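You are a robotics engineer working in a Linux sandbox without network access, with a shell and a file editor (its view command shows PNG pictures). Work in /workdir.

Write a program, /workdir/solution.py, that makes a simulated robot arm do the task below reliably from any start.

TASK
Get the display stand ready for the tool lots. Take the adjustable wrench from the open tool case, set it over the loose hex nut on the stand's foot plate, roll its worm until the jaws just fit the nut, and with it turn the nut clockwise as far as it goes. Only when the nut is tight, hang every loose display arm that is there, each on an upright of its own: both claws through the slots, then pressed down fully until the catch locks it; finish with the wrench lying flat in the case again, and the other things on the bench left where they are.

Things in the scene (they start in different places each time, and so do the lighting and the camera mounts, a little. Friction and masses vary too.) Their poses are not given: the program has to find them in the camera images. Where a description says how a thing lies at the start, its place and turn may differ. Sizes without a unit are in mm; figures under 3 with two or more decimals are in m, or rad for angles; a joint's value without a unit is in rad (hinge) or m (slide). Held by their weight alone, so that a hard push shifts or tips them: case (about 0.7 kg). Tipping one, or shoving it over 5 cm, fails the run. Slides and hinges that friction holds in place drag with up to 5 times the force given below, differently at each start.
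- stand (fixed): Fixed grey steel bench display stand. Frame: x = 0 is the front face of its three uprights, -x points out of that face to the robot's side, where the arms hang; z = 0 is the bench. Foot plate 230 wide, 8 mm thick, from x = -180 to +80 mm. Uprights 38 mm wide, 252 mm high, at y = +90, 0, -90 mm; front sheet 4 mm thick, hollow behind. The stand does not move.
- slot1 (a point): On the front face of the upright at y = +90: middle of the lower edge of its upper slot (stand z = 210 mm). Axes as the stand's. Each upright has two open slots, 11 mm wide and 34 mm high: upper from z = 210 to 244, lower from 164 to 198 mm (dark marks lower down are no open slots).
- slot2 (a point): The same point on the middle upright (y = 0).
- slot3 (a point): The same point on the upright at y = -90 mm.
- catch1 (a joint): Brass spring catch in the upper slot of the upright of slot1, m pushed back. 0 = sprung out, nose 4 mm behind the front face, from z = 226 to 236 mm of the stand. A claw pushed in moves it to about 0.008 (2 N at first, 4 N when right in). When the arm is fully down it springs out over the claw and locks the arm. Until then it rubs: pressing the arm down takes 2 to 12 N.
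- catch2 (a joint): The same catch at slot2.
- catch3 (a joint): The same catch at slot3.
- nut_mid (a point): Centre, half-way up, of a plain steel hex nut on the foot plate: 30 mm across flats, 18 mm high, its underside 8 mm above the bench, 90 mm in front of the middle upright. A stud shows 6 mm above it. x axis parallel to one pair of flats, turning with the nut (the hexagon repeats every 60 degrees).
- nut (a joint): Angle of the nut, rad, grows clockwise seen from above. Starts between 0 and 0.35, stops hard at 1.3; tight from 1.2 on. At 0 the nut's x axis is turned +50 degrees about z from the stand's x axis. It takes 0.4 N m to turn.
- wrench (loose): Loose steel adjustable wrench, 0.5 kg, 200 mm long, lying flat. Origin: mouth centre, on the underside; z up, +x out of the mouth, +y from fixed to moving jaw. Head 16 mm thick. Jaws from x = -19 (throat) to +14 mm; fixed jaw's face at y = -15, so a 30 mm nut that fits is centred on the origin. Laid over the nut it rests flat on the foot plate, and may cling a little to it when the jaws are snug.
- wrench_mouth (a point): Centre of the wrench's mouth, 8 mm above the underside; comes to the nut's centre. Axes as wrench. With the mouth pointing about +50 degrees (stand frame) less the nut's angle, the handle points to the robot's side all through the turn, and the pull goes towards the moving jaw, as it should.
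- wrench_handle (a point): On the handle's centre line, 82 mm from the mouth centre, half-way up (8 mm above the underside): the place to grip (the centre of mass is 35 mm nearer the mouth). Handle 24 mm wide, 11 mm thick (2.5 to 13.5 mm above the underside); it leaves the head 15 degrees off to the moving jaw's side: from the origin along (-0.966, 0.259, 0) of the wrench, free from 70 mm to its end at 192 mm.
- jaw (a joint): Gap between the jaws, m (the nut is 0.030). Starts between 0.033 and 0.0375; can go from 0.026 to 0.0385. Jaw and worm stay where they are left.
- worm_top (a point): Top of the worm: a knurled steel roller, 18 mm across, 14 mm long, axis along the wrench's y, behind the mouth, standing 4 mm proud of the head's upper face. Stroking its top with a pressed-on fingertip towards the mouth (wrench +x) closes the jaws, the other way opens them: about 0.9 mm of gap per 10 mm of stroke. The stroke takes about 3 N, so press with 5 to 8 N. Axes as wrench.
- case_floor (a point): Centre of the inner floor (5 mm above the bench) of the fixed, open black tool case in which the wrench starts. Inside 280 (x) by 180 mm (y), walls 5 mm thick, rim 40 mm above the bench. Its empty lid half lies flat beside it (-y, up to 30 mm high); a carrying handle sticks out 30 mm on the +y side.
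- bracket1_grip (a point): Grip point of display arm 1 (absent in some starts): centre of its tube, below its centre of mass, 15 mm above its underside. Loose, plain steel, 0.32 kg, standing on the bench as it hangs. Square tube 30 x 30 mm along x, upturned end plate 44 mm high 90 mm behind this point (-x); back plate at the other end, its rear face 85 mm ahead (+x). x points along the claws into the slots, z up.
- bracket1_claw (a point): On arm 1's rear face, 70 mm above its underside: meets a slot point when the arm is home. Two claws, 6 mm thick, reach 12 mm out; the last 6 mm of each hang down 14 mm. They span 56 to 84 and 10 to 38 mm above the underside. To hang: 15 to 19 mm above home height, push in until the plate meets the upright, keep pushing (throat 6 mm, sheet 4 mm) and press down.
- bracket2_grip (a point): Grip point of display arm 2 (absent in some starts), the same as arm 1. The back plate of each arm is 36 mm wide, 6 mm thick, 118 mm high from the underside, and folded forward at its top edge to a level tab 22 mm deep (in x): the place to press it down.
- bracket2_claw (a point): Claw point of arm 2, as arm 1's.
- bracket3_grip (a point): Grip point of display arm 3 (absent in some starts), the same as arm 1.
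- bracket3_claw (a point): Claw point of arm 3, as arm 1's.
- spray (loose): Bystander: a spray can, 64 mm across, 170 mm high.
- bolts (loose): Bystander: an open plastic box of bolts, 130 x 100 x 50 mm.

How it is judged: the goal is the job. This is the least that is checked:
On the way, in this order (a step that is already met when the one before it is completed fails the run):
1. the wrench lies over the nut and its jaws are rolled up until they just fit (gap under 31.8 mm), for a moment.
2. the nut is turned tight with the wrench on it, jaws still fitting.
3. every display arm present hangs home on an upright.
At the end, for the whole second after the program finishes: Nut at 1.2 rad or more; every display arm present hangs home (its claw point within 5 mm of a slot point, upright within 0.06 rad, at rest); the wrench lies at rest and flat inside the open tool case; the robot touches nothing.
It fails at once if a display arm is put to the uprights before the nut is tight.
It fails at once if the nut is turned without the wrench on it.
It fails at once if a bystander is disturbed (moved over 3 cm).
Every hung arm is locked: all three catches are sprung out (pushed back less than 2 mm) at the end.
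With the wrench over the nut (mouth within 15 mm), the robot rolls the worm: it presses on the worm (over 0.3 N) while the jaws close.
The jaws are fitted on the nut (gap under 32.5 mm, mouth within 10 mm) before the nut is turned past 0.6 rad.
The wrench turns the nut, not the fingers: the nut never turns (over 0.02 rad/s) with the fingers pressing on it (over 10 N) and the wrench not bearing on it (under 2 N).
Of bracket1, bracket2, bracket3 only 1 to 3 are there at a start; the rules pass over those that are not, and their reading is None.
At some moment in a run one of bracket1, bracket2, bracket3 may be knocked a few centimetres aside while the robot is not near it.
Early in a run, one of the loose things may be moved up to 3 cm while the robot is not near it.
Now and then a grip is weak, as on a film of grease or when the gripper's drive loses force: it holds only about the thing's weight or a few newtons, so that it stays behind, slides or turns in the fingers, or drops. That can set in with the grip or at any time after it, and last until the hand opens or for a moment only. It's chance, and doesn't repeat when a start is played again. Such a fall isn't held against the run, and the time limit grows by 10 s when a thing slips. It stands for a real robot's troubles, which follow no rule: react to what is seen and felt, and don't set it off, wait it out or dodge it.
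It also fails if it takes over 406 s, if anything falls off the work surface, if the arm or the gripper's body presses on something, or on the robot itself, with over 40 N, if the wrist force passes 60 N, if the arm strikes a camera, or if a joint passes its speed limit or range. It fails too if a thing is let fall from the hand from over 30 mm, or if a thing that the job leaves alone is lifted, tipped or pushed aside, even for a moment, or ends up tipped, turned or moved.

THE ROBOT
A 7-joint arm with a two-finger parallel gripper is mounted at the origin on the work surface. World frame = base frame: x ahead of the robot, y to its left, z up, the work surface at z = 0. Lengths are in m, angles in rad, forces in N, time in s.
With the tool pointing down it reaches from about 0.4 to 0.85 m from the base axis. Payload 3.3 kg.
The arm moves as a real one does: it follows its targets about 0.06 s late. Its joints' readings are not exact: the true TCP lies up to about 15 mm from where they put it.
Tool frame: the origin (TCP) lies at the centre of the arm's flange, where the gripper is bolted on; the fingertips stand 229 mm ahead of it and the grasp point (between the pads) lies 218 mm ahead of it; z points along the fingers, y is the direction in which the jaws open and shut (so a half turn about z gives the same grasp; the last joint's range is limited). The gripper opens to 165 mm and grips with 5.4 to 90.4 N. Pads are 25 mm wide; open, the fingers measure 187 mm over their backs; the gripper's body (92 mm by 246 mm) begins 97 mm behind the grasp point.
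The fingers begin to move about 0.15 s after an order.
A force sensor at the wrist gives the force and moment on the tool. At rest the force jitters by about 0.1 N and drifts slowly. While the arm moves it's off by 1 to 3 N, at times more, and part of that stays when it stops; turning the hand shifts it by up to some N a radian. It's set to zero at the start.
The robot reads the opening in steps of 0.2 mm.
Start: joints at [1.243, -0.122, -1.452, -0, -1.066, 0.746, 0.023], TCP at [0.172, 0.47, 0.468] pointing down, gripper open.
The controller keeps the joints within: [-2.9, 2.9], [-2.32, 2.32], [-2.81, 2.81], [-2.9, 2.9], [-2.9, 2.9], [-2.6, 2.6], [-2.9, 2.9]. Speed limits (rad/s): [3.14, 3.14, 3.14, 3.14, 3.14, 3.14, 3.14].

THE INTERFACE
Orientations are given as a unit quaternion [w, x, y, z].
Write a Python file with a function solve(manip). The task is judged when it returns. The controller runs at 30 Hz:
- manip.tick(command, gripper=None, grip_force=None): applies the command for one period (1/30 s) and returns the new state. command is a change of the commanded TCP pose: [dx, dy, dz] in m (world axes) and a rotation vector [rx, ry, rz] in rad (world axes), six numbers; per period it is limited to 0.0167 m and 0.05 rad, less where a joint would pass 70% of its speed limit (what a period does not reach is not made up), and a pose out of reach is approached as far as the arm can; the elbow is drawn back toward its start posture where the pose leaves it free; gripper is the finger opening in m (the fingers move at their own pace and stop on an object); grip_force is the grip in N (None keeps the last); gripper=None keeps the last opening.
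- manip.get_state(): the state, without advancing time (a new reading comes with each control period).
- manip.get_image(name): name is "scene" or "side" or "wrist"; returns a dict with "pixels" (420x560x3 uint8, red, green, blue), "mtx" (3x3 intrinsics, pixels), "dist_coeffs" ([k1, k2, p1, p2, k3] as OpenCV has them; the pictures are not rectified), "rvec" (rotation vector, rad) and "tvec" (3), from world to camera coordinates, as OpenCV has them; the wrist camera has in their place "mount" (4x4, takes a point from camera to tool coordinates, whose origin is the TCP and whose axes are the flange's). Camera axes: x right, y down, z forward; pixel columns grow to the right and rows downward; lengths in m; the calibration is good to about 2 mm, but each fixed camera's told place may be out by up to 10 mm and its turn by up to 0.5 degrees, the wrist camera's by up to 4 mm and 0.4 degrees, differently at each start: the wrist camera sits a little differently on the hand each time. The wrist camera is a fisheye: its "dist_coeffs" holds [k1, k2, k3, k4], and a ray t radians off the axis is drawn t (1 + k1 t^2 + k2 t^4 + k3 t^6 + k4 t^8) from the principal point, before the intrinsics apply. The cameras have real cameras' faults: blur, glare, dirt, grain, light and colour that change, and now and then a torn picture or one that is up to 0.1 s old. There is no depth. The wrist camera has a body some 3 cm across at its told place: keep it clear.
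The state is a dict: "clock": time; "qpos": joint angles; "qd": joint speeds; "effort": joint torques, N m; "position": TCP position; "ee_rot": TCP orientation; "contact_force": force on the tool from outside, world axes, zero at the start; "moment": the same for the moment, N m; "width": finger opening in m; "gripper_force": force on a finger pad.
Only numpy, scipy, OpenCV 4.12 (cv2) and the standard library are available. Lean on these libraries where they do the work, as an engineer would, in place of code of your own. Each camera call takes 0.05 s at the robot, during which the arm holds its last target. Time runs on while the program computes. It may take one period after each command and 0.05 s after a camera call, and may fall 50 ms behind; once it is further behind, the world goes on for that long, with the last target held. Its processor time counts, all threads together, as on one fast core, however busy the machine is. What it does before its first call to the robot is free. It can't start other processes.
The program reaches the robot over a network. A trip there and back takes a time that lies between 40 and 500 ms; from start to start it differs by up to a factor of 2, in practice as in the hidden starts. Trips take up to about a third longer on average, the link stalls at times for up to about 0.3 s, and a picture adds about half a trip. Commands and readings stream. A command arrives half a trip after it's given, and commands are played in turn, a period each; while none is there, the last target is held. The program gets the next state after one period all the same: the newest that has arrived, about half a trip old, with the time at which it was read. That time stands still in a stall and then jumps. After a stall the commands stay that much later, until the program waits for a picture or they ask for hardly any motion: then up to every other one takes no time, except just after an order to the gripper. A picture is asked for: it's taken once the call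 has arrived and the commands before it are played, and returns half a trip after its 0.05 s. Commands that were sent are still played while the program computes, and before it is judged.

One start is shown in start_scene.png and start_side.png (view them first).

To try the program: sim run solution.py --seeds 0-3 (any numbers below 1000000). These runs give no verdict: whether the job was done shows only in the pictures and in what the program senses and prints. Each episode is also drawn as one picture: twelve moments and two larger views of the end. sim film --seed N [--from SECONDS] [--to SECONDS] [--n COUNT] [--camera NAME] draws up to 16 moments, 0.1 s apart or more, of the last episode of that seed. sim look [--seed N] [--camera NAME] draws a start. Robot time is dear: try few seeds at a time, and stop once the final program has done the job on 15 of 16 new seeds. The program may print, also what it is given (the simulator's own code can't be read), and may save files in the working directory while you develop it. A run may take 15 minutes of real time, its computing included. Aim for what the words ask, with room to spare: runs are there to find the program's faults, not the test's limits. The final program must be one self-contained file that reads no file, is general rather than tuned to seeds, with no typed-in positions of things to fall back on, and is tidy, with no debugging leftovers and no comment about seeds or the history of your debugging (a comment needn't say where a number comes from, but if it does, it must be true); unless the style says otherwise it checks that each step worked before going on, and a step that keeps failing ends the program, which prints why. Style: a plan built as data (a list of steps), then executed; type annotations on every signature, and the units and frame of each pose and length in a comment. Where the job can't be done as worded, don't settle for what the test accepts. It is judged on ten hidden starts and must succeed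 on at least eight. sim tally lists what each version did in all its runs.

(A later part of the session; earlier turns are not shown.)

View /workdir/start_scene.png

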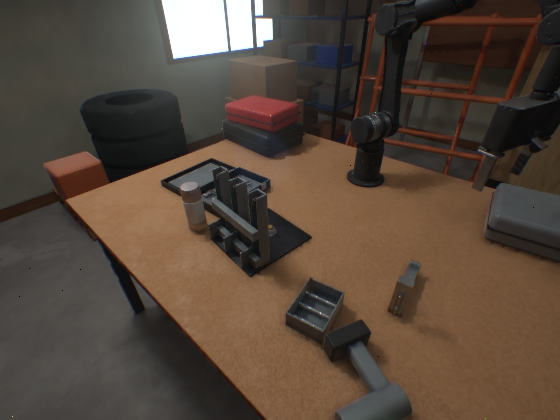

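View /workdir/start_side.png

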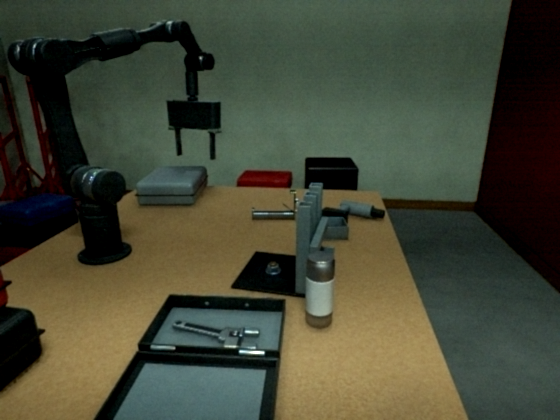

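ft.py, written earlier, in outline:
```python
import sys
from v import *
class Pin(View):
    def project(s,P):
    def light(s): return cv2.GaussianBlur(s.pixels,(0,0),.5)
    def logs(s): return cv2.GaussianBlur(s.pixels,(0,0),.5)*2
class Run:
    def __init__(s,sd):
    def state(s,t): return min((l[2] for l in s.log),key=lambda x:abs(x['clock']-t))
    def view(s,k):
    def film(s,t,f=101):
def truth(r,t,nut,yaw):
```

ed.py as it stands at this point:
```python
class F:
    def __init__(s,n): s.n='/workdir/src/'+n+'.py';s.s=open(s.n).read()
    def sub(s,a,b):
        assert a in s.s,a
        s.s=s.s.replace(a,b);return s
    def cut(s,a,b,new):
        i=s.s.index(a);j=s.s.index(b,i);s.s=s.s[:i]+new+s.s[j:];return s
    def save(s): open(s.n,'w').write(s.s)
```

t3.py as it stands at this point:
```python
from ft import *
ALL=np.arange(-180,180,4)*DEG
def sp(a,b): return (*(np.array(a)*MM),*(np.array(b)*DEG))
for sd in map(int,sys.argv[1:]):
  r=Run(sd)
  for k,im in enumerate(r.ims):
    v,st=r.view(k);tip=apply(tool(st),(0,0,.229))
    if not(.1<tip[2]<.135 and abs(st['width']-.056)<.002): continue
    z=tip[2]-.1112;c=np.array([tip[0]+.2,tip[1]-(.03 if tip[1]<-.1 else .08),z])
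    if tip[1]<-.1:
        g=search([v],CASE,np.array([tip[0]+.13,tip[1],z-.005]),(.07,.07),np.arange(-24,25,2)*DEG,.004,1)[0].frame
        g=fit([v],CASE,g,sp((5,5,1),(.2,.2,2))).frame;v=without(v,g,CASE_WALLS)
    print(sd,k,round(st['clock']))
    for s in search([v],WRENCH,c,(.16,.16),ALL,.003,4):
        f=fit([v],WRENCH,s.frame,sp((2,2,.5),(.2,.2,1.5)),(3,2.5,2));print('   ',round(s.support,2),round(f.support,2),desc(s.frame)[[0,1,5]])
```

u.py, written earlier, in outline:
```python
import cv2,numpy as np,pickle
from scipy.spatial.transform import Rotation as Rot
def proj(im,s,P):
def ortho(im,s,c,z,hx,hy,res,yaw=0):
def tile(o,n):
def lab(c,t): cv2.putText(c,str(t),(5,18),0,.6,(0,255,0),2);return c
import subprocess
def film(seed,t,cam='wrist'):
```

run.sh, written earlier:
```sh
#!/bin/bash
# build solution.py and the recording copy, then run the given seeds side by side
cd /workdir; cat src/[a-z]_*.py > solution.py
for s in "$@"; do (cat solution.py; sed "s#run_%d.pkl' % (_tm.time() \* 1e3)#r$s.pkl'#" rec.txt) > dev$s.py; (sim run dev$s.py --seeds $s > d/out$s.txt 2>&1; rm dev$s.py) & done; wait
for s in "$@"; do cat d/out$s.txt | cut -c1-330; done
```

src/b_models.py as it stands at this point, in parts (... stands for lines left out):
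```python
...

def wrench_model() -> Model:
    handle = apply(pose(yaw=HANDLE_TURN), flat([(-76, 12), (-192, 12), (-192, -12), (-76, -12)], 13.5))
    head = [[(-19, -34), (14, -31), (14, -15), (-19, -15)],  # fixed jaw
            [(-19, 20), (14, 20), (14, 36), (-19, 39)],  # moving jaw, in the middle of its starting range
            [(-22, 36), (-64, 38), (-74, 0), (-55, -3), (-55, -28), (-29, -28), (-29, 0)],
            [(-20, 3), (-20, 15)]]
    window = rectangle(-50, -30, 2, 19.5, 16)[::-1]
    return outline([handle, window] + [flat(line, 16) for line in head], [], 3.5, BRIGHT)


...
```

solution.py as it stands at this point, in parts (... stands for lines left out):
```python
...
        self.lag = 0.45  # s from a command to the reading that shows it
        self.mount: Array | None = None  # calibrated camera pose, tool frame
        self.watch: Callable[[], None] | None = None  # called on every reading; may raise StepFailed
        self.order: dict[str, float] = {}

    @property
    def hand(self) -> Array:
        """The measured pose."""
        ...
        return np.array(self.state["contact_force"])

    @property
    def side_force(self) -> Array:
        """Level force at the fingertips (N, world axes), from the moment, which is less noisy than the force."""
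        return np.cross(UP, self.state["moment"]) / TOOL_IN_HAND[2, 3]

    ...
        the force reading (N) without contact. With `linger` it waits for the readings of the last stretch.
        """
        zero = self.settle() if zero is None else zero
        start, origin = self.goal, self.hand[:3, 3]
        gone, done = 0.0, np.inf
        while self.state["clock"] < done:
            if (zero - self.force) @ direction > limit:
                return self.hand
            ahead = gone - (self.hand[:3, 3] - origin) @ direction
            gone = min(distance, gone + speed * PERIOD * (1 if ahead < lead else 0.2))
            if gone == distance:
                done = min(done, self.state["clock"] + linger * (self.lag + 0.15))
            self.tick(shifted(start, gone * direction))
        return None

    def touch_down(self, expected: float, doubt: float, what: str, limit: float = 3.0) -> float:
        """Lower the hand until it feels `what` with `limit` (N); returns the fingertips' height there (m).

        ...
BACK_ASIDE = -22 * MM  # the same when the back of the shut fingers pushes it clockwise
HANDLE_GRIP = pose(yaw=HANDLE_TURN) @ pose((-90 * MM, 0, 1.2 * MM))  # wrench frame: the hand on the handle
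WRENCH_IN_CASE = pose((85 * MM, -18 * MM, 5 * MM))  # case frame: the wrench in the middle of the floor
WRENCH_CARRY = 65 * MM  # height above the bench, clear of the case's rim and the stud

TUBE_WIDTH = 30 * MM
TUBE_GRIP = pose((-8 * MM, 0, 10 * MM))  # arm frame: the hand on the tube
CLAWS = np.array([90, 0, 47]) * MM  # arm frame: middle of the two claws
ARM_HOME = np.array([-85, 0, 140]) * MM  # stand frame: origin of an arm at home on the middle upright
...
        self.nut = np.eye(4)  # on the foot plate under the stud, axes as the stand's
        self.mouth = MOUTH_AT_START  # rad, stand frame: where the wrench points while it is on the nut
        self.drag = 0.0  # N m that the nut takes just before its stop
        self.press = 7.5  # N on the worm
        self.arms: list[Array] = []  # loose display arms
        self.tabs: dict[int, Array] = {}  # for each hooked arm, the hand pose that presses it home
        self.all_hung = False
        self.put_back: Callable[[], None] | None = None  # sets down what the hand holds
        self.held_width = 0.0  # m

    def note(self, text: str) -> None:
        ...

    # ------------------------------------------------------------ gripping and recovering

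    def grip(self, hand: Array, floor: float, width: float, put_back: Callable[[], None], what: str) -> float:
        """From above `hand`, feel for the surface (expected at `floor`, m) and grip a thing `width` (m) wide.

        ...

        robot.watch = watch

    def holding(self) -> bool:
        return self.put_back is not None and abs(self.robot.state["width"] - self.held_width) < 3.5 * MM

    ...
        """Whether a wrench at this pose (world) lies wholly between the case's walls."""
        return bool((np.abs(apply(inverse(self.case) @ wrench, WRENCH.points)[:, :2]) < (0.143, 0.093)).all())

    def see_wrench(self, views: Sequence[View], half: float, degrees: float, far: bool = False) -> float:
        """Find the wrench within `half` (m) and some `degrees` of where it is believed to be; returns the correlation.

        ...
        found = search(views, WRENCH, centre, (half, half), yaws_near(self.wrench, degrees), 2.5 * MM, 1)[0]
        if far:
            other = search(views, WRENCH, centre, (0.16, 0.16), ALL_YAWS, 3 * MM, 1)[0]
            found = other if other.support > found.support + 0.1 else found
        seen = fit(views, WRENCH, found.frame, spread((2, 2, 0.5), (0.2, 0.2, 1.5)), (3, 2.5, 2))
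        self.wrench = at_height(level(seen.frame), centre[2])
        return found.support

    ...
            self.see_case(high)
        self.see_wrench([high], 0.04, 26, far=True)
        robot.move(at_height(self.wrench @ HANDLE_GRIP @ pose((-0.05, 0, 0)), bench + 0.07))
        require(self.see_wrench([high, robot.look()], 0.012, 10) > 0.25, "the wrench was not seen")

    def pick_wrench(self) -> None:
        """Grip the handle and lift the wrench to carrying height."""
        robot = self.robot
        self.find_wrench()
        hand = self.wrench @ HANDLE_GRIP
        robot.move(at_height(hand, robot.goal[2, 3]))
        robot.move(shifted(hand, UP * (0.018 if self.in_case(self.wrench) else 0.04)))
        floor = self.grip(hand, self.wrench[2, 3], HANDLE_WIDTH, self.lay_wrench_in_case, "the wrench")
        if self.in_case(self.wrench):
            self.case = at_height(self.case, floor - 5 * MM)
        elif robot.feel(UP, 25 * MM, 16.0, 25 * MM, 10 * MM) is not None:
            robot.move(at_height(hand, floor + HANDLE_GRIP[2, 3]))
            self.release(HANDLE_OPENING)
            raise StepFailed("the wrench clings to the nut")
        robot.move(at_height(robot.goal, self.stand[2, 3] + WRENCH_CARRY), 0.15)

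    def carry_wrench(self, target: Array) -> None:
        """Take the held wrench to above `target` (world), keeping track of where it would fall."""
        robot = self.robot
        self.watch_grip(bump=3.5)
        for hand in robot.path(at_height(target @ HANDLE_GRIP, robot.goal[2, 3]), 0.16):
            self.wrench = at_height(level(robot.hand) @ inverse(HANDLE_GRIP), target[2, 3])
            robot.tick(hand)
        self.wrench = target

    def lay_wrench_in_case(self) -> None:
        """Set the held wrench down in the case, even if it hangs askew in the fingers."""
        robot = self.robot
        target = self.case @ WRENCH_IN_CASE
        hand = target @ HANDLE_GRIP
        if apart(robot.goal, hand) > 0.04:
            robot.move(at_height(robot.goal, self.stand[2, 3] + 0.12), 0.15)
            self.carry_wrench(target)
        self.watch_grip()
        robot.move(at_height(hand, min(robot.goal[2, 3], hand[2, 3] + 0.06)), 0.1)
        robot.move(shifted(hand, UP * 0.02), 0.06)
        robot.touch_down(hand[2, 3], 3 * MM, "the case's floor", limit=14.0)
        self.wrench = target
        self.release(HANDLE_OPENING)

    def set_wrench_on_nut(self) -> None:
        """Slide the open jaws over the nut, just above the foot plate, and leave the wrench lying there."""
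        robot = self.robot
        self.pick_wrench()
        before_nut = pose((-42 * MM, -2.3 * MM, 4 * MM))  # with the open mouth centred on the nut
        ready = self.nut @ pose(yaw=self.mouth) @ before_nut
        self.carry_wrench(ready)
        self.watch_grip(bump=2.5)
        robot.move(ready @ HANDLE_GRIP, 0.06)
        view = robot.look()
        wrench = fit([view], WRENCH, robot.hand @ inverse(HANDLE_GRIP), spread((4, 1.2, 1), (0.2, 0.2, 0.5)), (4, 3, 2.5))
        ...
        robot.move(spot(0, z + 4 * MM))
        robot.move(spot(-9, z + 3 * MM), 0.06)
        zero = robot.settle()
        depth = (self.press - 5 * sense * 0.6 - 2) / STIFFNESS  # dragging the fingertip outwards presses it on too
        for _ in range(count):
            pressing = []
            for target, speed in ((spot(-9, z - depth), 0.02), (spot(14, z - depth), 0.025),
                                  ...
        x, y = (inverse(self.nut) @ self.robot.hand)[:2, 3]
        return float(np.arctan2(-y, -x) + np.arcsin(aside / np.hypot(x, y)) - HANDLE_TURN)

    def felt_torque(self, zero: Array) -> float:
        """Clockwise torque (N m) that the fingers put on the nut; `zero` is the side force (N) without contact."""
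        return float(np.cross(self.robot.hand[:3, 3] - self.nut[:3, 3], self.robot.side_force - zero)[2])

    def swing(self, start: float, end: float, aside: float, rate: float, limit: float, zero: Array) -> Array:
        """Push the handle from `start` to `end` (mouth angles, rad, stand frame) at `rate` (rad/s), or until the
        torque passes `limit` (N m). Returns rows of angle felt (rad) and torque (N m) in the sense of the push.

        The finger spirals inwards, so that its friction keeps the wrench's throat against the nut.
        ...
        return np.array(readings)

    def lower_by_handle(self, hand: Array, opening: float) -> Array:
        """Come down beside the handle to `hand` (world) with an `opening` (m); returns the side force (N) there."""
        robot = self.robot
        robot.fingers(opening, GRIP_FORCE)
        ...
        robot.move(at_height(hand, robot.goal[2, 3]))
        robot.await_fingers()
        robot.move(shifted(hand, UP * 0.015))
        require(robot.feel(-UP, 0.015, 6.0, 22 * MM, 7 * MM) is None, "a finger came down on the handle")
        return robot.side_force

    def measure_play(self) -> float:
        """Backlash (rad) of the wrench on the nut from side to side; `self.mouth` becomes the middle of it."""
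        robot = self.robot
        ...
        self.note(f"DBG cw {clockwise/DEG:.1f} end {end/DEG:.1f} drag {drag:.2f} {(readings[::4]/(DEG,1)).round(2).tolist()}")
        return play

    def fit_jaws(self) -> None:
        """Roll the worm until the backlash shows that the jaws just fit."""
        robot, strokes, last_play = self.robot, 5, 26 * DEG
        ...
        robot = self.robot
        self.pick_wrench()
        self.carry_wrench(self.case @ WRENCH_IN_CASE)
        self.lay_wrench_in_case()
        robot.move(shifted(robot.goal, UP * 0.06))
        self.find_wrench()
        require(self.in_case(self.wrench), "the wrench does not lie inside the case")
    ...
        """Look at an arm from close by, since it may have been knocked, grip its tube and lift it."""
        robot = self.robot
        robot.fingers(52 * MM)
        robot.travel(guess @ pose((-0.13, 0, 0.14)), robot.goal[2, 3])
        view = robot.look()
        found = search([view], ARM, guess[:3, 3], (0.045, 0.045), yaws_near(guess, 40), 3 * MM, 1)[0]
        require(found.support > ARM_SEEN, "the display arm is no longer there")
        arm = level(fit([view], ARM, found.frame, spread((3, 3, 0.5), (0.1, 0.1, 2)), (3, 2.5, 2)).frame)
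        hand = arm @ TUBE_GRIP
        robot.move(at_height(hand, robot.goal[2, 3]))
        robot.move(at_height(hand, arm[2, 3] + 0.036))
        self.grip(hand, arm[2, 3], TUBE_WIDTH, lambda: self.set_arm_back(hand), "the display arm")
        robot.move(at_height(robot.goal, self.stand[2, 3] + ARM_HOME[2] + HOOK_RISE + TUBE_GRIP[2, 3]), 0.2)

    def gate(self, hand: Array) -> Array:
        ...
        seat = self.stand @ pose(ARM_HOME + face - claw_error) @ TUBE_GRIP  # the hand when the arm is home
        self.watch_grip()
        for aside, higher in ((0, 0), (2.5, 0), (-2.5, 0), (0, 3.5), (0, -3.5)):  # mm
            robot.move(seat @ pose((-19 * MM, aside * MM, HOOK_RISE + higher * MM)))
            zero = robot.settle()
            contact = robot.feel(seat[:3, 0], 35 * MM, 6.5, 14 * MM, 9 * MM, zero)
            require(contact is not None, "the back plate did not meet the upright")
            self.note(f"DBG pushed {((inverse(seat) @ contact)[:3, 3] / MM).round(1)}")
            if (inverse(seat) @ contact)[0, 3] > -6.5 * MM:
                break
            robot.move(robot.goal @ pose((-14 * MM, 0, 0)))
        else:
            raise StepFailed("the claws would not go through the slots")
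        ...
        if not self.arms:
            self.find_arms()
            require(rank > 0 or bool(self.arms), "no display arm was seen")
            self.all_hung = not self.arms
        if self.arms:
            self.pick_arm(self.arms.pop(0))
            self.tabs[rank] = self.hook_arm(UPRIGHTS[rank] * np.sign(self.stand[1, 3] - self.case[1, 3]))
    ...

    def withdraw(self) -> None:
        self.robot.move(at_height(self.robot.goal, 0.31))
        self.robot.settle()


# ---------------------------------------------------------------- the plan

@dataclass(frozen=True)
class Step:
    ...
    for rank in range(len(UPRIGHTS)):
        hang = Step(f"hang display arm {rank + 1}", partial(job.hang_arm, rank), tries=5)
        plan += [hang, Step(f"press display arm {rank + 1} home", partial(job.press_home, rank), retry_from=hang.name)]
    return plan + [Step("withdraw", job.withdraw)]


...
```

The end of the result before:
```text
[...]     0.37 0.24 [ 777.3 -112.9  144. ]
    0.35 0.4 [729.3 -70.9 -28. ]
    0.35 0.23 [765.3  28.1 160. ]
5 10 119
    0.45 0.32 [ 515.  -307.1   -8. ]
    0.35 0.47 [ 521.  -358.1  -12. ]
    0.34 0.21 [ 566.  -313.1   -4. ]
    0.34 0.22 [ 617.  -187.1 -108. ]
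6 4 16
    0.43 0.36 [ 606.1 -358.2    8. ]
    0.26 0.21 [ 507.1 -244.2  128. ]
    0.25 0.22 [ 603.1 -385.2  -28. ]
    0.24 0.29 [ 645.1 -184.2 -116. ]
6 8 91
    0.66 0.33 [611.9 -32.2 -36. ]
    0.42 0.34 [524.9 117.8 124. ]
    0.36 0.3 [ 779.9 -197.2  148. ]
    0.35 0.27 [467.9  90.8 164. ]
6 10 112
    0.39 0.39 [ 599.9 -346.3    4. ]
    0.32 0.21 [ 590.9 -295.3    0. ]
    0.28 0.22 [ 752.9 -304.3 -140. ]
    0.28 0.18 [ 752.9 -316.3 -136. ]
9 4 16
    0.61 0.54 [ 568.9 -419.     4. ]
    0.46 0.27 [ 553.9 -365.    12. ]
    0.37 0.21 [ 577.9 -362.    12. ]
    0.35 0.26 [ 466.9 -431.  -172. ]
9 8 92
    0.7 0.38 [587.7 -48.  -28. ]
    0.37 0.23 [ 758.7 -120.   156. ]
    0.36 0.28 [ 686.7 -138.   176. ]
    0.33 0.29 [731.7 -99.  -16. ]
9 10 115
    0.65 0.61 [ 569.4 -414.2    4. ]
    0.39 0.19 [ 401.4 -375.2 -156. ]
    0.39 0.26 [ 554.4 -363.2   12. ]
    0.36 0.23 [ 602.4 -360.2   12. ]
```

```bash
cd /workdir && cat > t4.py <<'E'
from ft import *
r=Run(5);o=[]
for sd,k,T in ((5,4,pose((.5207,-.337,.012),-16*DEG)),(6,4,pose((.606,-.358,.012),8*DEG)),(9,4,pose((.569,-.419,.012),4*DEG)),(2,4,pose((.544,-.376,.012),8*DEG))):
    r=Run(sd);v,st=r.view(k);T[2,3]=apply(tool(st),(0,0,.229))[2]-.111
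    T=fit([v],WRENCH,T,np.r_[.002,.002,.0005,.003,.003,.03],(3,2.5,2)).frame@pose(yaw=HANDLE_TURN)
    X,Y=np.meshgrid(np.arange(-210,30,.25),np.arange(45,-45,-.25))
    im=(cv2.remap(v.pixels,v.project(apply(T,np.stack([X,Y,0*X+13.5],-1)*MM)).astype('f'),None,cv2.INTER_CUBIC).clip(0,1)*255).astype('u1')[...,::-1].copy()
    im[20::40,::8]=(0,0,255);im[::8,::40]=(0,0,255);o.append(im)
cv2.imwrite('m.png',tile(o,2))
E
python3 t4.py
```

View /workdir/m.png

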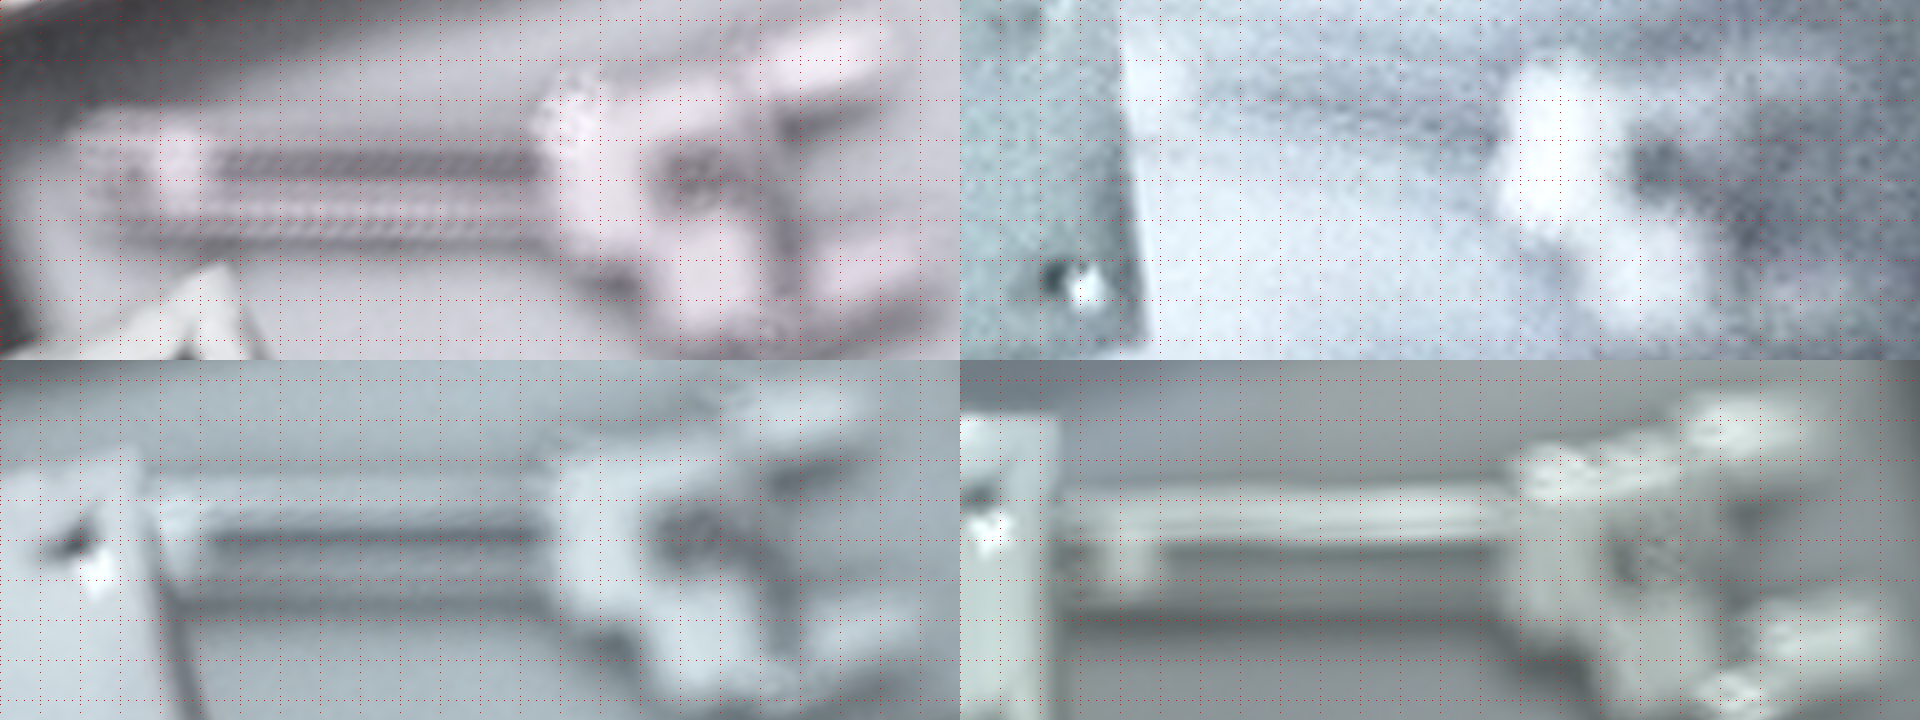

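```bash
cd /workdir && cp src/b_models.py /tmp/b.bak && python3 - <<'E'
from ed import F
F('b_models').sub("""    head = [[(-19, -34)""","""    groove = apply(pose(yaw=HANDLE_TURN), rectangle(-157, -76, -6, 6, 13.5)[::-1])
    head = [[(-19, -34)""").sub("outline([handle, window]","outline([handle, groove, window]").save()
E
python3 t3.py 2 5 6 9
```

```text
2 4 16
    0.68 0.45 [ 547.4 -379.     8. ]
    0.28 0.26 [ 580.4 -373.    12. ]
    0.26 0.32 [ 508.4 -382.     4. ]
    0.26 0.24 [ 475.4 -337.   144. ]
2 8 92
    0.62 0.42 [573.5  -9.8 -36. ]
    0.26 0.19 [531.5  23.2 152. ]
    0.25 0.21 [615.5 -27.8 -28. ]
    0.23 0.18 [558.5  35.2  96. ]
2 10 113
    0.61 0.47 [ 537.9 -375.1    8. ]
    0.28 0.29 [ 570.9 -366.1   12. ]
    0.27 0.22 [ 579.9 -324.1   24. ]
    0.27 0.16 [ 504.9 -348.1    8. ]
5 4 16
    0.59 0.51 [ 520.7 -337.   -16. ]
    0.26 0.22 [ 409.7 -280.   176. ]
    0.26 0.23 [ 595.7 -322.    -4. ]
    0.25 0.21 [ 586.7 -328.    -8. ]
5 8 97
    0.46 0.36 [588.3  10.1 -52. ]
    0.26 0.29 [ 561.3   25.1 -172. ]
    0.25 0.21 [ 561.3   13.1 -144. ]
    0.24 0.25 [564.3  49.1 128. ]
5 10 119
    0.43 0.48 [ 524.  -358.1  -12. ]
    0.31 0.27 [ 515.  -304.1   -4. ]
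    0.22 0.2 [ 473.  -295.1  176. ]
    0.22 0.2 [ 512.  -328.1  -12. ]
6 4 16
    0.4 0.36 [ 606.1 -364.2   -4. ]
    0.19 0.26 [ 549.1 -358.2 -180. ]
    0.19 0.13 [ 585.1 -361.2  -64. ]
    0.18 0.25 [ 564.1 -232.2  -88. ]
6 8 91
    0.54 0.3 [608.9 -35.2 -40. ]
    0.26 0.36 [ 572.9  -26.2 -144. ]
    0.25 0.25 [ 578.9  -35.2 -140. ]
    0.25 0.21 [599.9   6.8  88. ]
6 10 112
    0.4 0.37 [ 599.9 -352.3   -8. ]
    0.22 0.17 [ 593.9 -295.3    0. ]
    0.2 0.25 [ 563.9 -292.3 -180. ]
    0.19 0.22 [ 548.9 -289.3 -180. ]
9 4 16
    0.64 0.52 [ 568.9 -419.     4. ]
    0.3 0.23 [ 553.9 -365.    12. ]
    0.24 0.28 [ 607.9 -407.    12. ]
    0.23 0.22 [ 532.9 -392.   132. ]
9 8 92
    0.62 0.41 [584.7 -48.  -28. ]
    0.27 0.22 [539.7 -24.  164. ]
    0.26 0.18 [752.7 -54.    0. ]
    0.26 0.22 [ 758.7 -117.   156. ]
9 10 115
    0.68 0.59 [ 569.4 -414.2    4. ]
    0.33 0.19 [ 545.4 -381.2    8. ]
    0.28 0.21 [ 515.4 -375.2    8. ]
    0.27 0.3 [ 605.4 -408.2    8. ]
```

```bash
cd /workdir && cat > t5.py <<'E'
import sys
from u import *
for sd in sys.argv[1:]:
    ims,log=pickle.load(open(f'd/r{sd}.pkl','rb'));seg=[];last=0;top=False
    for c,kw,s in log:
        R=Rot.from_quat(s['ee_rot'],scalar_first=True).as_matrix();tip=s['position']+R[:,2]*.229
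        hold=abs(s['width']-.0235)<.002 and s['gripper_force']>20
        top=hold and (tip[2]>.06 or top and tip[2]>.03)
        if top:
            if s['clock']>last: seg.append((s['clock'],R[:,1]@s['moment']))
            last=s['clock']
        elif len(seg)>20:
            m=np.array(seg)[:,1];u=m[:6].mean();d=[]
            for x in m[6:]: u+=.04*(x-u);d.append(abs(x-u))
            d=np.array(d);print(sd,round(seg[0][0]),len(d),m.mean().round(2),[np.lib.stride_tricks.sliding_window_view(d,n).min(1).max().round(3) for n in (1,3,4,5)]);seg=[]
E
python3 t5.py 2 5 6 9
```

```text
2 23 108 0.21 [np.float64(0.275), np.float64(0.135), np.float64(0.061), np.float64(0.03)]
2 102 176 0.19 [np.float64(0.141), np.float64(0.077), np.float64(0.056), np.float64(0.051)]
5 24 93 0.15 [np.float64(0.093), np.float64(0.045), np.float64(0.029), np.float64(0.027)]
5 108 172 0.17 [np.float64(0.49), np.float64(0.056), np.float64(0.056), np.float64(0.033)]
6 23 96 0.2 [np.float64(0.132), np.float64(0.029), np.float64(0.024), np.float64(0.015)]
6 101 149 0.17 [np.float64(0.17), np.float64(0.054), np.float64(0.054), np.float64(0.047)]
9 24 106 0.24 [np.float64(0.246), np.float64(0.103), np.float64(0.07), np.float64(0.025)]
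9 103 174 0.23 [np.float64(0.212), np.float64(0.058), np.float64(0.021), np.float64(0.021)]
```

```bash
cd /workdir && python3 - <<'E'
from ed import F
F('d_robot').sub('''        self.order: dict[str, float] = {}
''','''        self.order: dict[str, float] = {}
        self.trail: list[tuple[float, float]] = []  # of the last `feel`: way gone (m) and level force against it (N)
''').cut('''    @property
    def side_force''','''    def tick(''','''    @property
    def moment(self) -> Array:
        """Moment on the hand about the flange (N m, world axes)."""
        return np.array(self.state["moment"])

    @property
    def side_force(self) -> Array:
        """Level force at the fingertips (N, world axes), from the moment, which is less noisy than the force."""
        return np.cross(UP, self.moment) / TOOL_IN_HAND[2, 3]

    @property
    def nose_down(self) -> float:
        """Moment about the hand's y axis (N m): a load ahead of the fingers raises it."""
        return float(self.moment @ self.hand[:3, 1])

''').sub('''        start, origin = self.goal, self.hand[:3, 3]
        gone, done = 0.0, np.inf
        while self.state["clock"] < done:
            if (zero - self.force) @ direction > limit:
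                return self.hand
            ahead = gone - (self.hand[:3, 3] - origin) @ direction
            gone = min(distance, gone + speed * PERIOD * (1 if ahead < lead else 0.2))
''','''        start, origin, side_zero = self.goal, self.hand[:3, 3], self.side_force
        gone, done, self.trail = 0.0, np.inf, []
        while self.state["clock"] < done:
            reached = (self.hand[:3, 3] - origin) @ direction
            self.trail.append((reached, (side_zero - self.side_force) @ direction))
            if (zero - self.force) @ direction > limit:
                return self.hand
            gone = min(distance, gone + speed * PERIOD * (1 if gone - reached < lead else 0.2))
''').sub('''    def touch_down(''','''    def resistance(self, before: Array) -> float:
        """Mean level force (N) that opposed the last `feel` at these distances (m) before its end."""
        way, force = np.array(self.trail).T
        return float(np.interp(way[-1] - before, np.maximum.accumulate(way), force).mean())

    def touch_down(''').save()

f=F('e_job')
f.cut('''    def grip(self''','''    def holding(''','''    def grip(self, hand: Array, width: float, put_back: Callable[[], None], what: str) -> None:
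        """Go to `hand` (world) and grip a thing `width` (m) wide; `put_back` sets it down if a step fails."""
        robot = self.robot
        robot.move(hand)
        robot.fingers(0.0, GRIP_FORCE)
        opening = robot.await_fingers()
        require(abs(opening - width) < 2.5 * MM, f"the fingers closed to {opening / MM:.1f} mm on {what}")
        self.put_back, self.held_width = put_back, width
        self.watch_grip()

    def watch_grip(self, bump: float = np.inf, sag: float = np.inf) -> None:
        """From now on, fail if the thing leaves the fingers, if something pushes it sideways with `bump` (N), or if
        the moment of its weight suddenly changes by `sag` (N m) because it turns between the pads."""
        robot = self.robot
        zero, usual, clock = robot.side_force, robot.nose_down, robot.state["clock"]
        bumps = sags = 0

        def watch() -> None:
            nonlocal usual, clock, bumps, sags
            require(self.holding(), "it slipped out of the fingers")
            if robot.state["clock"] > clock:
                clock, usual = robot.state["clock"], usual + 0.04 * (robot.nose_down - usual)
                bumps = bumps + 1 if np.linalg.norm(robot.side_force - zero) > bump else 0
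                sags = sags + 1 if abs(robot.nose_down - usual) > sag else 0
                require(bumps < 3, "it ran into something")
                require(sags < 5, "it turned in the fingers")

        robot.watch = watch

''')
f.cut('''    def pick_wrench(''','''    def set_wrench_on_nut''','''    def pick_wrench(self) -> None:
        """Grip the handle, lift the wrench to carrying height, and check that it is level in the fingers."""
        robot = self.robot
        self.find_wrench()
        hand, floor, cased = self.wrench @ HANDLE_GRIP, self.wrench[2, 3], self.in_case(self.wrench)
        robot.move(at_height(hand, robot.goal[2, 3]))
        robot.move(shifted(hand, UP * (0.018 if cased else 0.04)))
        robot.settle()
        empty = robot.nose_down
        if cased:
            floor = robot.touch_down(floor, 4 * MM, "the case's floor")
            self.case = at_height(self.case, floor - 5 * MM)
        else:  # the handle may reach out over the edge of the foot plate
            floor = max(floor - 2 * MM, robot.touch_down(floor - 2 * MM, 7 * MM, "the surface under the wrench"))
        hand = at_height(hand, floor + HANDLE_GRIP[2, 3])
        self.grip(hand, HANDLE_WIDTH, self.set_wrench_down, "the wrench")
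        if not cased:
            require(robot.feel(UP, 25 * MM, 16.0, 25 * MM, 10 * MM) is None, "the wrench clings to the nut")
        robot.move(at_height(robot.goal, self.stand[2, 3] + WRENCH_CARRY), 0.15)
        robot.settle()
        require(robot.nose_down - empty > WRENCH_SAG / 2, "the wrench's head stayed down")

    def carry_wrench(self, target: Array) -> None:
        """Take the held wrench to above `target` (world), keeping track of where it would fall."""
        robot = self.robot
        self.watch_grip(bump=3.5, sag=WRENCH_SAG)
        for hand in robot.path(at_height(target @ HANDLE_GRIP, robot.goal[2, 3]), 0.13):
            self.wrench = self.at_rest(level(robot.hand) @ inverse(HANDLE_GRIP))
            robot.tick(hand)
        self.wrench = self.at_rest(target)

    def set_wrench_down(self) -> None:
        """Lay the held wrench down, even if its head hangs, on the side of the case's wall where that head is."""
        robot = self.robot
        self.watch_grip()
        target = level(robot.goal) @ inverse(HANDLE_GRIP)
        if (inverse(self.case) @ self.wrench)[1, 3] < 0.095:
            target = self.case @ WRENCH_IN_CASE
        else:
            nearest = apply(inverse(self.case) @ target, WRENCH.points)[:, 1].min()
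            target = shifted(target, self.case[:3, 1] * max(0.0, 0.135 - nearest))  # clear of the case's handle
        self.wrench = self.at_rest(target)
        hand = self.wrench @ HANDLE_GRIP
        robot.move(at_height(hand, robot.goal[2, 3]), 0.06)
        robot.move(at_height(hand, min(robot.goal[2, 3], hand[2, 3] + 0.025)), 0.06)
        robot.touch_down(hand[2, 3], 5 * MM, "the wrench come to rest", limit=14.0)
        self.release(HANDLE_OPENING)

''')
f.sub('''    def see_wrench(''','''    def at_rest(self, wrench: Array) -> Array:
        """The wrench's pose (world) brought to the height of what lies under it: case, foot plate or bench."""
        if self.in_case(wrench):
            return at_height(wrench, self.case[2, 3] + 5 * MM)
        x, y = apply(inverse(self.stand) @ wrench, WRENCH_MASS)[:2]
        return at_height(wrench, self.stand[2, 3] + (8 * MM if x > -0.18 and abs(y) < 0.115 else 0))

    def see_wrench(''')
f.sub("self.wrench = at_height(level(seen.frame), centre[2])","self.wrench = self.at_rest(level(seen.frame))")
f.sub("other.support > found.support + 0.1","other.support > found.support + 0.06")
f.sub("0.012, 10) > 0.25,","0.012, 10) > 0.22,")
f.sub('''WRENCH_CARRY = 65 * MM  # height above the bench, clear of the case's rim and the stud
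''','''WRENCH_CARRY = 65 * MM  # height above the bench, clear of the case's rim and the stud
WRENCH_MASS = np.array([-45, 12, 8]) * MM  # wrench frame: its centre of mass
WRENCH_SAG = 0.12  # N m, a good half of the moment of the wrench's weight about the grip
''')
f.sub('''        self.watch_grip(bump=2.5)
''','''        self.watch_grip(bump=2.5, sag=WRENCH_SAG)
''')
f.sub('''        depth = (self.press - 5 * sense * 0.6 - 2) / STIFFNESS  # dragging the fingertip outwards presses it on too
''','''        depth = (self.press - 2 - 3 * sense) / STIFFNESS  # dragging the fingertip outwards adds some 3 N of press
''')
f.sub("self.press = 7.5","self.press = 8.0")
f.cut('''    def felt_torque''','''    def swing''','''    def felt_torque(self, zero: Array) -> float:
        """Clockwise torque (N m) that the fingers put on the nut; `zero` is the moment (N m, world) without contact."""
        moment = self.robot.moment - zero
        force = np.cross(UP, moment) / TOOL_IN_HAND[2, 3]
        return float((moment + np.cross(self.robot.hand[:3, 3] - self.nut[:3, 3], force))[2])

''')
f.sub("returns the side force (N) there","returns the moment (N m) there").sub('''a finger came down on the handle")
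        return robot.side_force''','''a finger came down on the handle")
        return robot.moment''')
f.cut('''    def measure_play''','''    def fit_jaws''','''    def bear(self, start: float, sense: int, limit: float, zero: Array) -> Array:
        """Swing the handle from `start` (mouth angle, rad), clockwise for `sense` +1, until the jaws bear on the nut
        with `limit` (N m) and go on doing so: jaws that were wedged resist only for a moment. Returns as `swing`."""
        last, readings = start - sense * 42 * DEG, []
        while True:
            readings += [*self.swing(start, last, sense * PAD_ASIDE, 8 * DEG, limit, zero)]
            self.robot.settle()
            start = self.felt_mouth(sense * PAD_ASIDE)
            if sense * self.felt_torque(zero) > 0.9 * limit or sense * (start - last) < 4 * DEG:
                return np.array(readings)

    def measure_play(self) -> float:
        """Backlash (rad) of the wrench on the nut from side to side; `self.mouth` becomes the middle of it."""
        robot = self.robot
        zero = self.lower_by_handle(self.by_handle(self.mouth, 0), STRADDLE)
        there = self.bear(self.mouth + 8 * DEG, +1, BEARING, zero)
        clockwise, drag = self.felt_mouth(PAD_ASIDE), self.felt_torque(zero)
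        free = there[np.argmax(there[:, 1] > BEARING / 3), 0] - there[-1, 0]  # swung before the jaws took hold
        back = self.bear(clockwise - 2 * DEG, -1, max(BEARING, 0.6 * drag), zero)
        play = max(back[-1, 0] - clockwise, free)
        end = self.felt_mouth(-PAD_ASIDE)  # the nut may have given way while the last commands were played
        self.mouth = max(end, clockwise + play) - play / 2
        robot.move(self.by_handle(end, 0), 0.08)
        self.note(f"DBG cw {clockwise/DEG:.1f} free {free/DEG:.1f} end {end/DEG:.1f} drag {drag:.2f} {(there[::6]/(DEG,1)).round(2).tolist()}")
        self.note(f"DBG back {(back[::5]/(DEG,1)).round(2).tolist()}")
        return play

''')
f.sub('''        self.lay_wrench_in_case()
''','''        self.set_wrench_down()
''')
f.sub('''        robot.travel(guess @ pose((-0.13, 0, 0.14)), robot.goal[2, 3])''','''        aside = 0.05 * np.sign(guess[1, 3])  # so that the camera's bracket does not hide the end plate
        robot.travel(guess @ pose((-0.145, aside, 0.15)), robot.goal[2, 3])''')
f.sub('''require(found.support > ARM_SEEN, "the display arm is no''','''require(found.support > 0.5, "the display arm is no''')
f.sub('''        self.grip(hand, arm[2, 3], TUBE_WIDTH, lambda: self.set_arm_back(hand), "the display arm")
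''','''        hand = at_height(hand, robot.touch_down(arm[2, 3], 4 * MM, "the bench") + TUBE_GRIP[2, 3])
        self.grip(hand, TUBE_WIDTH, partial(self.set_arm_back, hand), "the display arm")
''')
f.sub("pose((-19 * MM, aside * MM","pose((-23 * MM, aside * MM").sub("seat[:3, 0], 35 * MM","seat[:3, 0], 39 * MM")
f.sub('''            self.note(f"DBG pushed {((inverse(seat) @ contact)[:3, 3] / MM).round(1)}")
            if (inverse(seat) @ contact)[0, 3] > -6.5 * MM:
                break
''','''            catch = robot.resistance(np.array([3, 4, 5]) * MM)  # only a claw that goes in pushes the catch back
            self.note(f"DBG pushed {((inverse(seat) @ contact)[:3, 3] / MM).round(1)} catch {catch:.1f}")
            if catch > 0.8 or (inverse(seat) @ contact)[0, 3] > -3 * MM:
                break
''')
f.sub('''        self.all_hung = False
''','''        self.all_hung = False
        self.arm_count = 0  # the most display arms there have been, hung and loose together
''')
f.sub('''            self.all_hung = not self.arms
''','''            self.all_hung, self.arm_count = not self.arms, max(self.arm_count, rank + len(self.arms))
''')
f.sub('''        self.robot.settle()


# ---------------------------------------------------------------- the plan''','''        self.robot.settle()
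        require(len(self.tabs) >= self.arm_count, "a display arm that was seen before neither stands nor hangs")


# ---------------------------------------------------------------- the plan''')
f.sub('Step("withdraw", job.withdraw)','Step("withdraw with every display arm hung", job.withdraw, tries=1)')
f.save()
E
./run.sh 5 6
```

```text
seed 5: ran (246.21 s, 1.07 s of it while the program computed)
  peaks (forces smoothed over 0.04 s; joint_speed as a share of its limit): {'wrist_N': 34.83, 'joint_speed': 0.44}
  printed:
       0.0 s  survey the bench
             search FOOT_PLATE [(1.03, 690, 5, -2), (0.74, 490, -335, -10)]
             search CASE [(0.79, 454, -312, -12), (0.39, 610, 222, 8)]
       6.5 s  gauge the stand
             fit STAND 0.55 moved [-2.3, 0.2, 0.3, -0.2, -0.4, -0.0]
      14.2 s  set the wrench on the nut
             search CASE [(0.77, 446, -319, -10), (0.41, 494, -327, -12)]
             fit CASE 0.62 moved [-4.4, -2.7, -0.1, 0.0, 0.0, -3.4]
             search WRENCH [(0.6, 523, -338, -16), (0.24, 553, -318, -10)]
             search WRENCH [(0.61, 522, -338, -16), (0.27, 600, -323, -4)]
             fit WRENCH 0.52 moved [-0.6, -0.4, 0.0, 0.0, 0.0, -0.1]
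             search WRENCH [(0.44, 522, -338, -16)]
             fit WRENCH 0.45 moved [-0.0, -0.6, 0.0, 0.0, 0.0, 0.0]
             fit WRENCH 0.27 moved [-1.0, 0.4, -0.0, -0.0, 0.0, 0.0]
             fit STUD 0.5 moved [-1.6, -2.1, -0.0, 0.0, -0.0, -0.0]
      36.0 s  fit the jaws
      69.3 s  DBG cw 17.2 free 19.8 end 41.1 drag 1.13 [[49.42, -0.03], [48.19, -0.03], [47.33, -0.01], [45.95, -0.0], [44.13, 0.0], [42.59, -0.03], [40.91, -0.03], [39.56, 0.31], [38.32, 0.29], [36.3, 0.14], [35.28, 0.17], [33.81, 0.16], [31.86, 0.17], [30.32, 0.16], [28.67, 0.18], [27.53, 0.19], [25.63, 0.35], [24.09, 0.24], [
      69.3 s  DBG back [[8.49, -0.0], [13.66, -0.01], [15.49, 0.0], [16.07, 0.13], [17.65, -0.0], [19.07, 0.18], [20.04, 0.25], [21.37, 0.19], [23.09, 0.16], [24.25, 0.18], [25.67, 0.2], [27.13, 0.19], [28.31, 0.18], [29.76, 0.22], [31.07, 0.2], [32.51, 0.23], [33.72, 0.22], [35.14, 0.19], [36.46, 0.22], [37.67, 0.39], [38.8, 0.
      69.3 s  backlash 21.9 degrees
      99.8 s  DBG cw 27.4 free 0.2 end 32.0 drag 1.09 [[39.62, -0.0], [38.51, -0.03], [37.75, -0.02], [36.08, -0.03], [34.48, -0.01], [32.78, -0.02], [31.34, 0.0], [29.84, 0.26]]
      99.8 s  DBG back [[19.88, 0.02], [24.66, -0.05], [25.16, 0.03], [25.91, 0.05], [26.22, 0.03], [28.36, 0.33], [28.63, 0.76]]
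      99.8 s  backlash 1.2 degrees
      99.8 s  turn the nut
     108.2 s  DBG [[39.3, -0.0], [35.2, 0.0], [31.4, 0.4], [28.3, 1.2], [23.4, 1.3], [18.7, 1.3], [14.4, 1.5], [10.3, 1.6], [6.3, 1.9], [2.4, 2.1], [-2.1, 2.2], [-6.2, 2.5], [-10.1, 2.6]]
     111.8 s  DBG drag 2.7 [[-15.7, 2.9], [-15.7, 2.9], [-15.7, 2.9], [-16.4, 3.0], [-17.2, 3.0], [-18.0, 3.0], [-18.8, 3.1], [-19.6, 3.1], [-20.4, 3.1], [-21.3, 3.2], [-22.1, 3.2], [-23.5, 2.9], [-24.1, 3.0], [-25.2, 3.0], [-25.8, 3.3], [-26.5, 3.5], [-26.8, 4.0]]
             search WRENCH [(0.33, 588, 12, -34)]
             fit WRENCH 0.52 moved [-1.1, -0.1, 0.0, -0.0, -0.0, 0.5]
     114.6 s  wrench turned to -30.3 degrees, torque from 2.7 to 4.0 N m
     114.6 s  loosen the jaws
     128.0 s  return the wrench
             search WRENCH [(0.49, 592, 13, -31), (0.16, 627, -7, -27)]
             search WRENCH [(0.46, 589, 12, -32), (0.27, 550, 39, 156)]
             fit WRENCH 0.43 moved [-2.1, 1.4, -0.0, -0.0, -0.0, 0.1]
             search WRENCH [(0.36, 591, 13, -31)]
             fit WRENCH 0.38 moved [-1.7, 1.4, 0.0, -0.0, -0.0, 0.1]
             search CASE [(0.78, 448, -319, -11), (0.32, 396, -307, -13)]
             fit CASE 0.62 moved [-7.1, -3.4, -0.2, 0.0, 0.0, -2.2]
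             search WRENCH [(0.49, 520, -362, -15), (0.22, 510, -317, -9)]
             search WRENCH [(0.46, 519, -364, -16), (0.3, 513, -307, -4)]
             fit WRENCH 0.53 moved [0.4, -0.4, 0.0, -0.0, 0.0, 0.5]
             search WRENCH [(0.4, 521, -362, -14)]
             fit WRENCH 0.45 moved [0.8, -0.9, -0.0, 0.0, -0.0, 0.1]
     156.2 s  hang display arm 1
             search ARM [(0.87, 544, 306, -4), (0.87, 548, 382, 0), (0.84, 564, 218, -4), (0.56, 588, 302, -4), (0.54, 576, 382, -180), (0.51, 692, 310, -172)]
     163.0 s  3 loose display arm(s)
             search ARM [(0.66, 561, 215, -2), (0.45, 603, 215, 0)]
             fit ARM 0.66 moved [-1.5, -0.4, 0.0, -0.0, -0.0, 0.7]
             fit TAB 0.91 moved [-0.9, -0.1, 0.0, 0.0, -0.0, -0.0]
             fit TAB 0.94 moved [-1.6, -0.0, 0.1, 0.0, -0.0, -0.1]
             fit TAB 0.51 moved [2.2, -0.1, 0.1, 0.0, 0.0, -0.0]
             fit STAND 0.39 moved [1.9, 1.4, -0.2, -0.2, -0.0, -0.7]
     178.7 s  DBG pushed [-5.8 -0.  16.7] catch 2.3
     181.4 s  DBG lowered [-5.6 -1.4  0.4] [-12.7  -0.    8. ]
     182.6 s  press display arm 1 home
     189.0 s  tab pressed to +0.2 mm of its home height
     189.0 s  hang display arm 2
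             search ARM [(0.75, 544, 306, -6), (0.63, 586, 303, -4)]
             fit ARM 0.63 moved [-1.8, -0.6, 0.0, -0.0, -0.0, 1.1]
             fit TAB 0.86 moved [0.6, 0.3, 0.1, -0.1, -0.1, 0.1]
             fit TAB 0.91 moved [-0.1, 0.3, 0.1, -0.1, -0.1, 0.2]
             fit TAB 0.62 moved [-1.1, 0.4, 0.1, -0.1, -0.1, 0.2]
             fit STAND 0.39 moved [0.9, 1.9, 0.2, -0.3, 0.0, -0.5]
     205.7 s  DBG pushed [-5.8 -0.1 16.7] catch 2.3
     208.6 s  DBG lowered [-5.2  1.6  0.4] [-11.8  -0.1   8.4]
     209.8 s  press display arm 2 home
     216.0 s  tab pressed to +0.2 mm of its home height
     216.0 s  hang display arm 3
             search ARM [(0.81, 548, 382, 0), (0.55, 593, 382, -4)]
             fit ARM 0.63 moved [-2.8, 1.6, -0.0, -0.0, -0.0, 0.3]
             fit TAB 0.86 moved [-0.9, -0.1, -0.0, 0.0, -0.0, 0.0]
             fit TAB 0.9 moved [-1.5, -0.0, 0.0, 0.0, -0.0, 0.1]
             fit TAB 0.56 moved [2.4, 0.0, 0.0, -0.0, 0.0, 0.0]
             fit STAND 0.34 moved [-2.6, 2.2, -0.1, -0.3, -0.2, -0.3]
     233.2 s  DBG pushed [-2.   0.2 16.6] catch 2.3
     236.2 s  DBG lowered [-1.6  0.5  0.6] [-12.9  -0.2  10.6]
     237.5 s  press display arm 3 home
     243.6 s  tab pressed to +0.3 mm of its home height
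     243.6 s  withdraw with every display arm hung
     244.6 s  done
seed 5 drawn, picture: /workdir/pics/film_17_5.png
1 run
seed 6: ran (189.66 s, 1.11 s of it while the program computed)
  peaks (forces smoothed over 0.04 s; joint_speed as a share of its limit): {'wrist_N': 29.51, 'joint_speed': 0.39}
  printed:
       0.0 s  survey the bench
             search FOOT_PLATE [(1.02, 710, -40, -2), (0.78, 570, -335, -2)]
             search CASE [(0.81, 532, -312, -8), (0.44, 556, -144, -8)]
       6.2 s  gauge the stand
             fit STAND 0.52 moved [0.2, -2.9, 0.0, -0.4, -0.3, -0.4]
      14.1 s  set the wrench on the nut
             search CASE [(0.81, 523, -321, -5), (0.38, 519, -369, -5)]
             fit CASE 0.48 moved [-3.7, -4.6, -0.8, 0.1, 0.0, -1.2]
             search WRENCH [(0.39, 606, -363, -3), (0.17, 603, -383, -27)]
             search WRENCH [(0.39, 605, -364, -4), (0.21, 587, -364, -64)]
             fit WRENCH 0.4 moved [-0.8, 0.1, -0.0, -0.0, -0.0, 0.3]
             search WRENCH [(0.36, 608, -365, -3)]
             fit WRENCH 0.36 moved [-0.3, 1.3, 0.0, -0.0, -0.0, 0.1]
             fit WRENCH 0.29 moved [0.9, 1.2, -0.0, -0.0, 0.0, 0.1]
             fit STUD 0.42 moved [1.2, 0.9, -0.0, -0.0, 0.0, 0.0]
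      34.8 s  fit the jaws
      67.3 s  DBG cw 18.0 free 20.7 end 42.4 drag 0.86 [[48.82, -0.0], [47.84, -0.0], [46.89, 0.04], [45.21, -0.03], [43.92, 0.02], [42.08, 0.0], [40.46, 0.27], [38.78, 0.22], [37.32, 0.19], [35.69, 0.18], [34.08, 0.17], [32.56, 0.17], [30.9, 0.16], [29.23, 0.18], [27.78, 0.2], [26.18, 0.2], [24.51, 0.22], [22.82, 0.19], [21.31,
      67.3 s  DBG back [[12.89, 0.01], [15.98, -0.02], [16.59, -0.0], [17.4, -0.01], [19.17, -0.0], [20.5, 0.27], [21.91, 0.18], [23.15, 0.21], [24.28, 0.18], [25.8, 0.16], [27.0, 0.15], [28.47, 0.15], [29.82, 0.18], [31.04, 0.21], [32.38, 0.2], [33.69, 0.18], [35.14, 0.2], [36.51, 0.19], [37.76, 0.2], [39.19, 0.26], [40.2, 0.47
      67.3 s  backlash 22.5 degrees
      97.3 s  DBG cw 27.2 free 0.2 end 30.7 drag 1.17 [[40.03, 0.0], [39.15, 0.01], [38.23, -0.02], [36.72, 0.0], [35.16, 0.0], [33.44, -0.02], [32.57, 0.01], [30.78, 0.18], [30.68, 0.59]]
      97.3 s  DBG back [[22.45, -0.0], [25.3, -0.03], [25.46, 0.0], [26.71, 0.01], [28.28, 0.17], [28.88, 0.63]]
      97.3 s  backlash 1.9 degrees
      97.3 s  turn the nut
     105.4 s  DBG [[36.6, 0.1], [32.9, 0.0], [29.5, 0.7], [25.6, 1.2], [21.2, 1.2], [16.4, 1.3], [11.8, 1.3], [7.4, 1.4], [3.2, 1.6], [0.2, 1.7], [-4.4, 1.9], [-8.5, 2.0], [-12.7, 2.2]]
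     108.4 s  DBG drag 2.2 [[-17.1, 2.4], [-17.1, 2.4], [-17.3, 2.5], [-18.1, 2.4], [-19.0, 2.5], [-19.9, 2.5], [-20.7, 2.6], [-21.6, 2.6], [-22.4, 2.6], [-23.2, 2.7], [-24.1, 2.7], [-24.9, 2.8], [-25.6, 3.1], [-26.1, 3.4]]
             search WRENCH [(0.34, 605, -33, -32)]
             fit WRENCH 0.43 moved [-1.5, -0.3, 0.1, -0.0, 0.0, -0.0]
     110.9 s  wrench turned to -30.1 degrees, torque from 2.2 to 3.4 N m
     110.9 s  loosen the jaws
     124.0 s  return the wrench
             search WRENCH [(0.5, 609, -33, -28), (0.21, 644, -50, -24)]
             search WRENCH [(0.54, 609, -34, -28), (0.29, 570, -22, -168)]
             fit WRENCH 0.35 moved [-0.7, 0.8, -0.0, -0.0, 0.0, 0.5]
             search WRENCH [(0.39, 609, -31, -27)]
             fit WRENCH 0.4 moved [0.6, 0.0, 0.0, 0.0, 0.0, 0.4]
             search CASE [(0.79, 525, -320, -6), (0.38, 517, -376, -4)]
             fit CASE 0.45 moved [-7.3, -7.8, -0.3, 0.0, 0.0, -0.0]
             search WRENCH [(0.39, 599, -358, -8), (0.15, 582, -325, -8)]
             search WRENCH [(0.4, 600, -357, -8), (0.2, 682, -234, -96)]
             fit WRENCH 0.41 moved [-1.1, 0.1, -0.0, 0.0, -0.0, 0.3]
             search WRENCH [(0.36, 601, -357, -8)]
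             fit WRENCH 0.38 moved [-2.2, -0.5, 0.0, 0.0, -0.0, 0.3]
     149.8 s  hang display arm 1
             search ARM [(0.82, 456, 398, 12), (0.42, 416, 390, -168), (0.42, 592, 450, -152), (0.42, 616, 70, -4), (0.4, 544, -14, 92), (0.39, 732, -66, -56)]
     156.3 s  1 loose display arm(s)
             search ARM [(0.83, 459, 401, 12), (0.52, 498, 407, 8)]
             fit ARM 0.52 moved [0.1, 1.6, 0.0, -0.0, -0.0, 0.2]
             fit TAB 0.87 moved [-0.7, 0.5, -0.0, -0.1, 0.0, 0.1]
             fit TAB 0.55 moved [-0.6, 0.5, -0.1, -0.1, 0.0, 0.1]
             fit TAB 0.45 moved [2.3, 0.4, -0.0, -0.1, 0.0, 0.1]
             fit STAND 0.4 moved [1.1, -0.7, 0.1, -0.2, -0.1, 0.9]
     171.9 s  DBG pushed [-6.4  0.4 16.7] catch 2.2
     174.4 s  DBG lowered [-6.1  0.6  0.6] [-12.    1.1   7.4]
     175.6 s  press display arm 1 home
     181.6 s  tab pressed to +0.2 mm of its home height
     181.6 s  hang display arm 2
             search ARM [(0.42, 624, 70, 0), (0.4, 548, 18, 84), (0.4, 548, -10, 84), (0.4, 732, 26, -52), (0.37, 728, -58, -56), (0.36, 732, 254, 164)]
     186.9 s  0 loose display arm(s)
     186.9 s  press display arm 2 home
     186.9 s  hang display arm 3
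     186.9 s  press display arm 3 home
     186.9 s  withdraw with every display arm hung
     188.0 s  done
seed 6 drawn, picture: /workdir/pics/film_18_6.png
1 run
```

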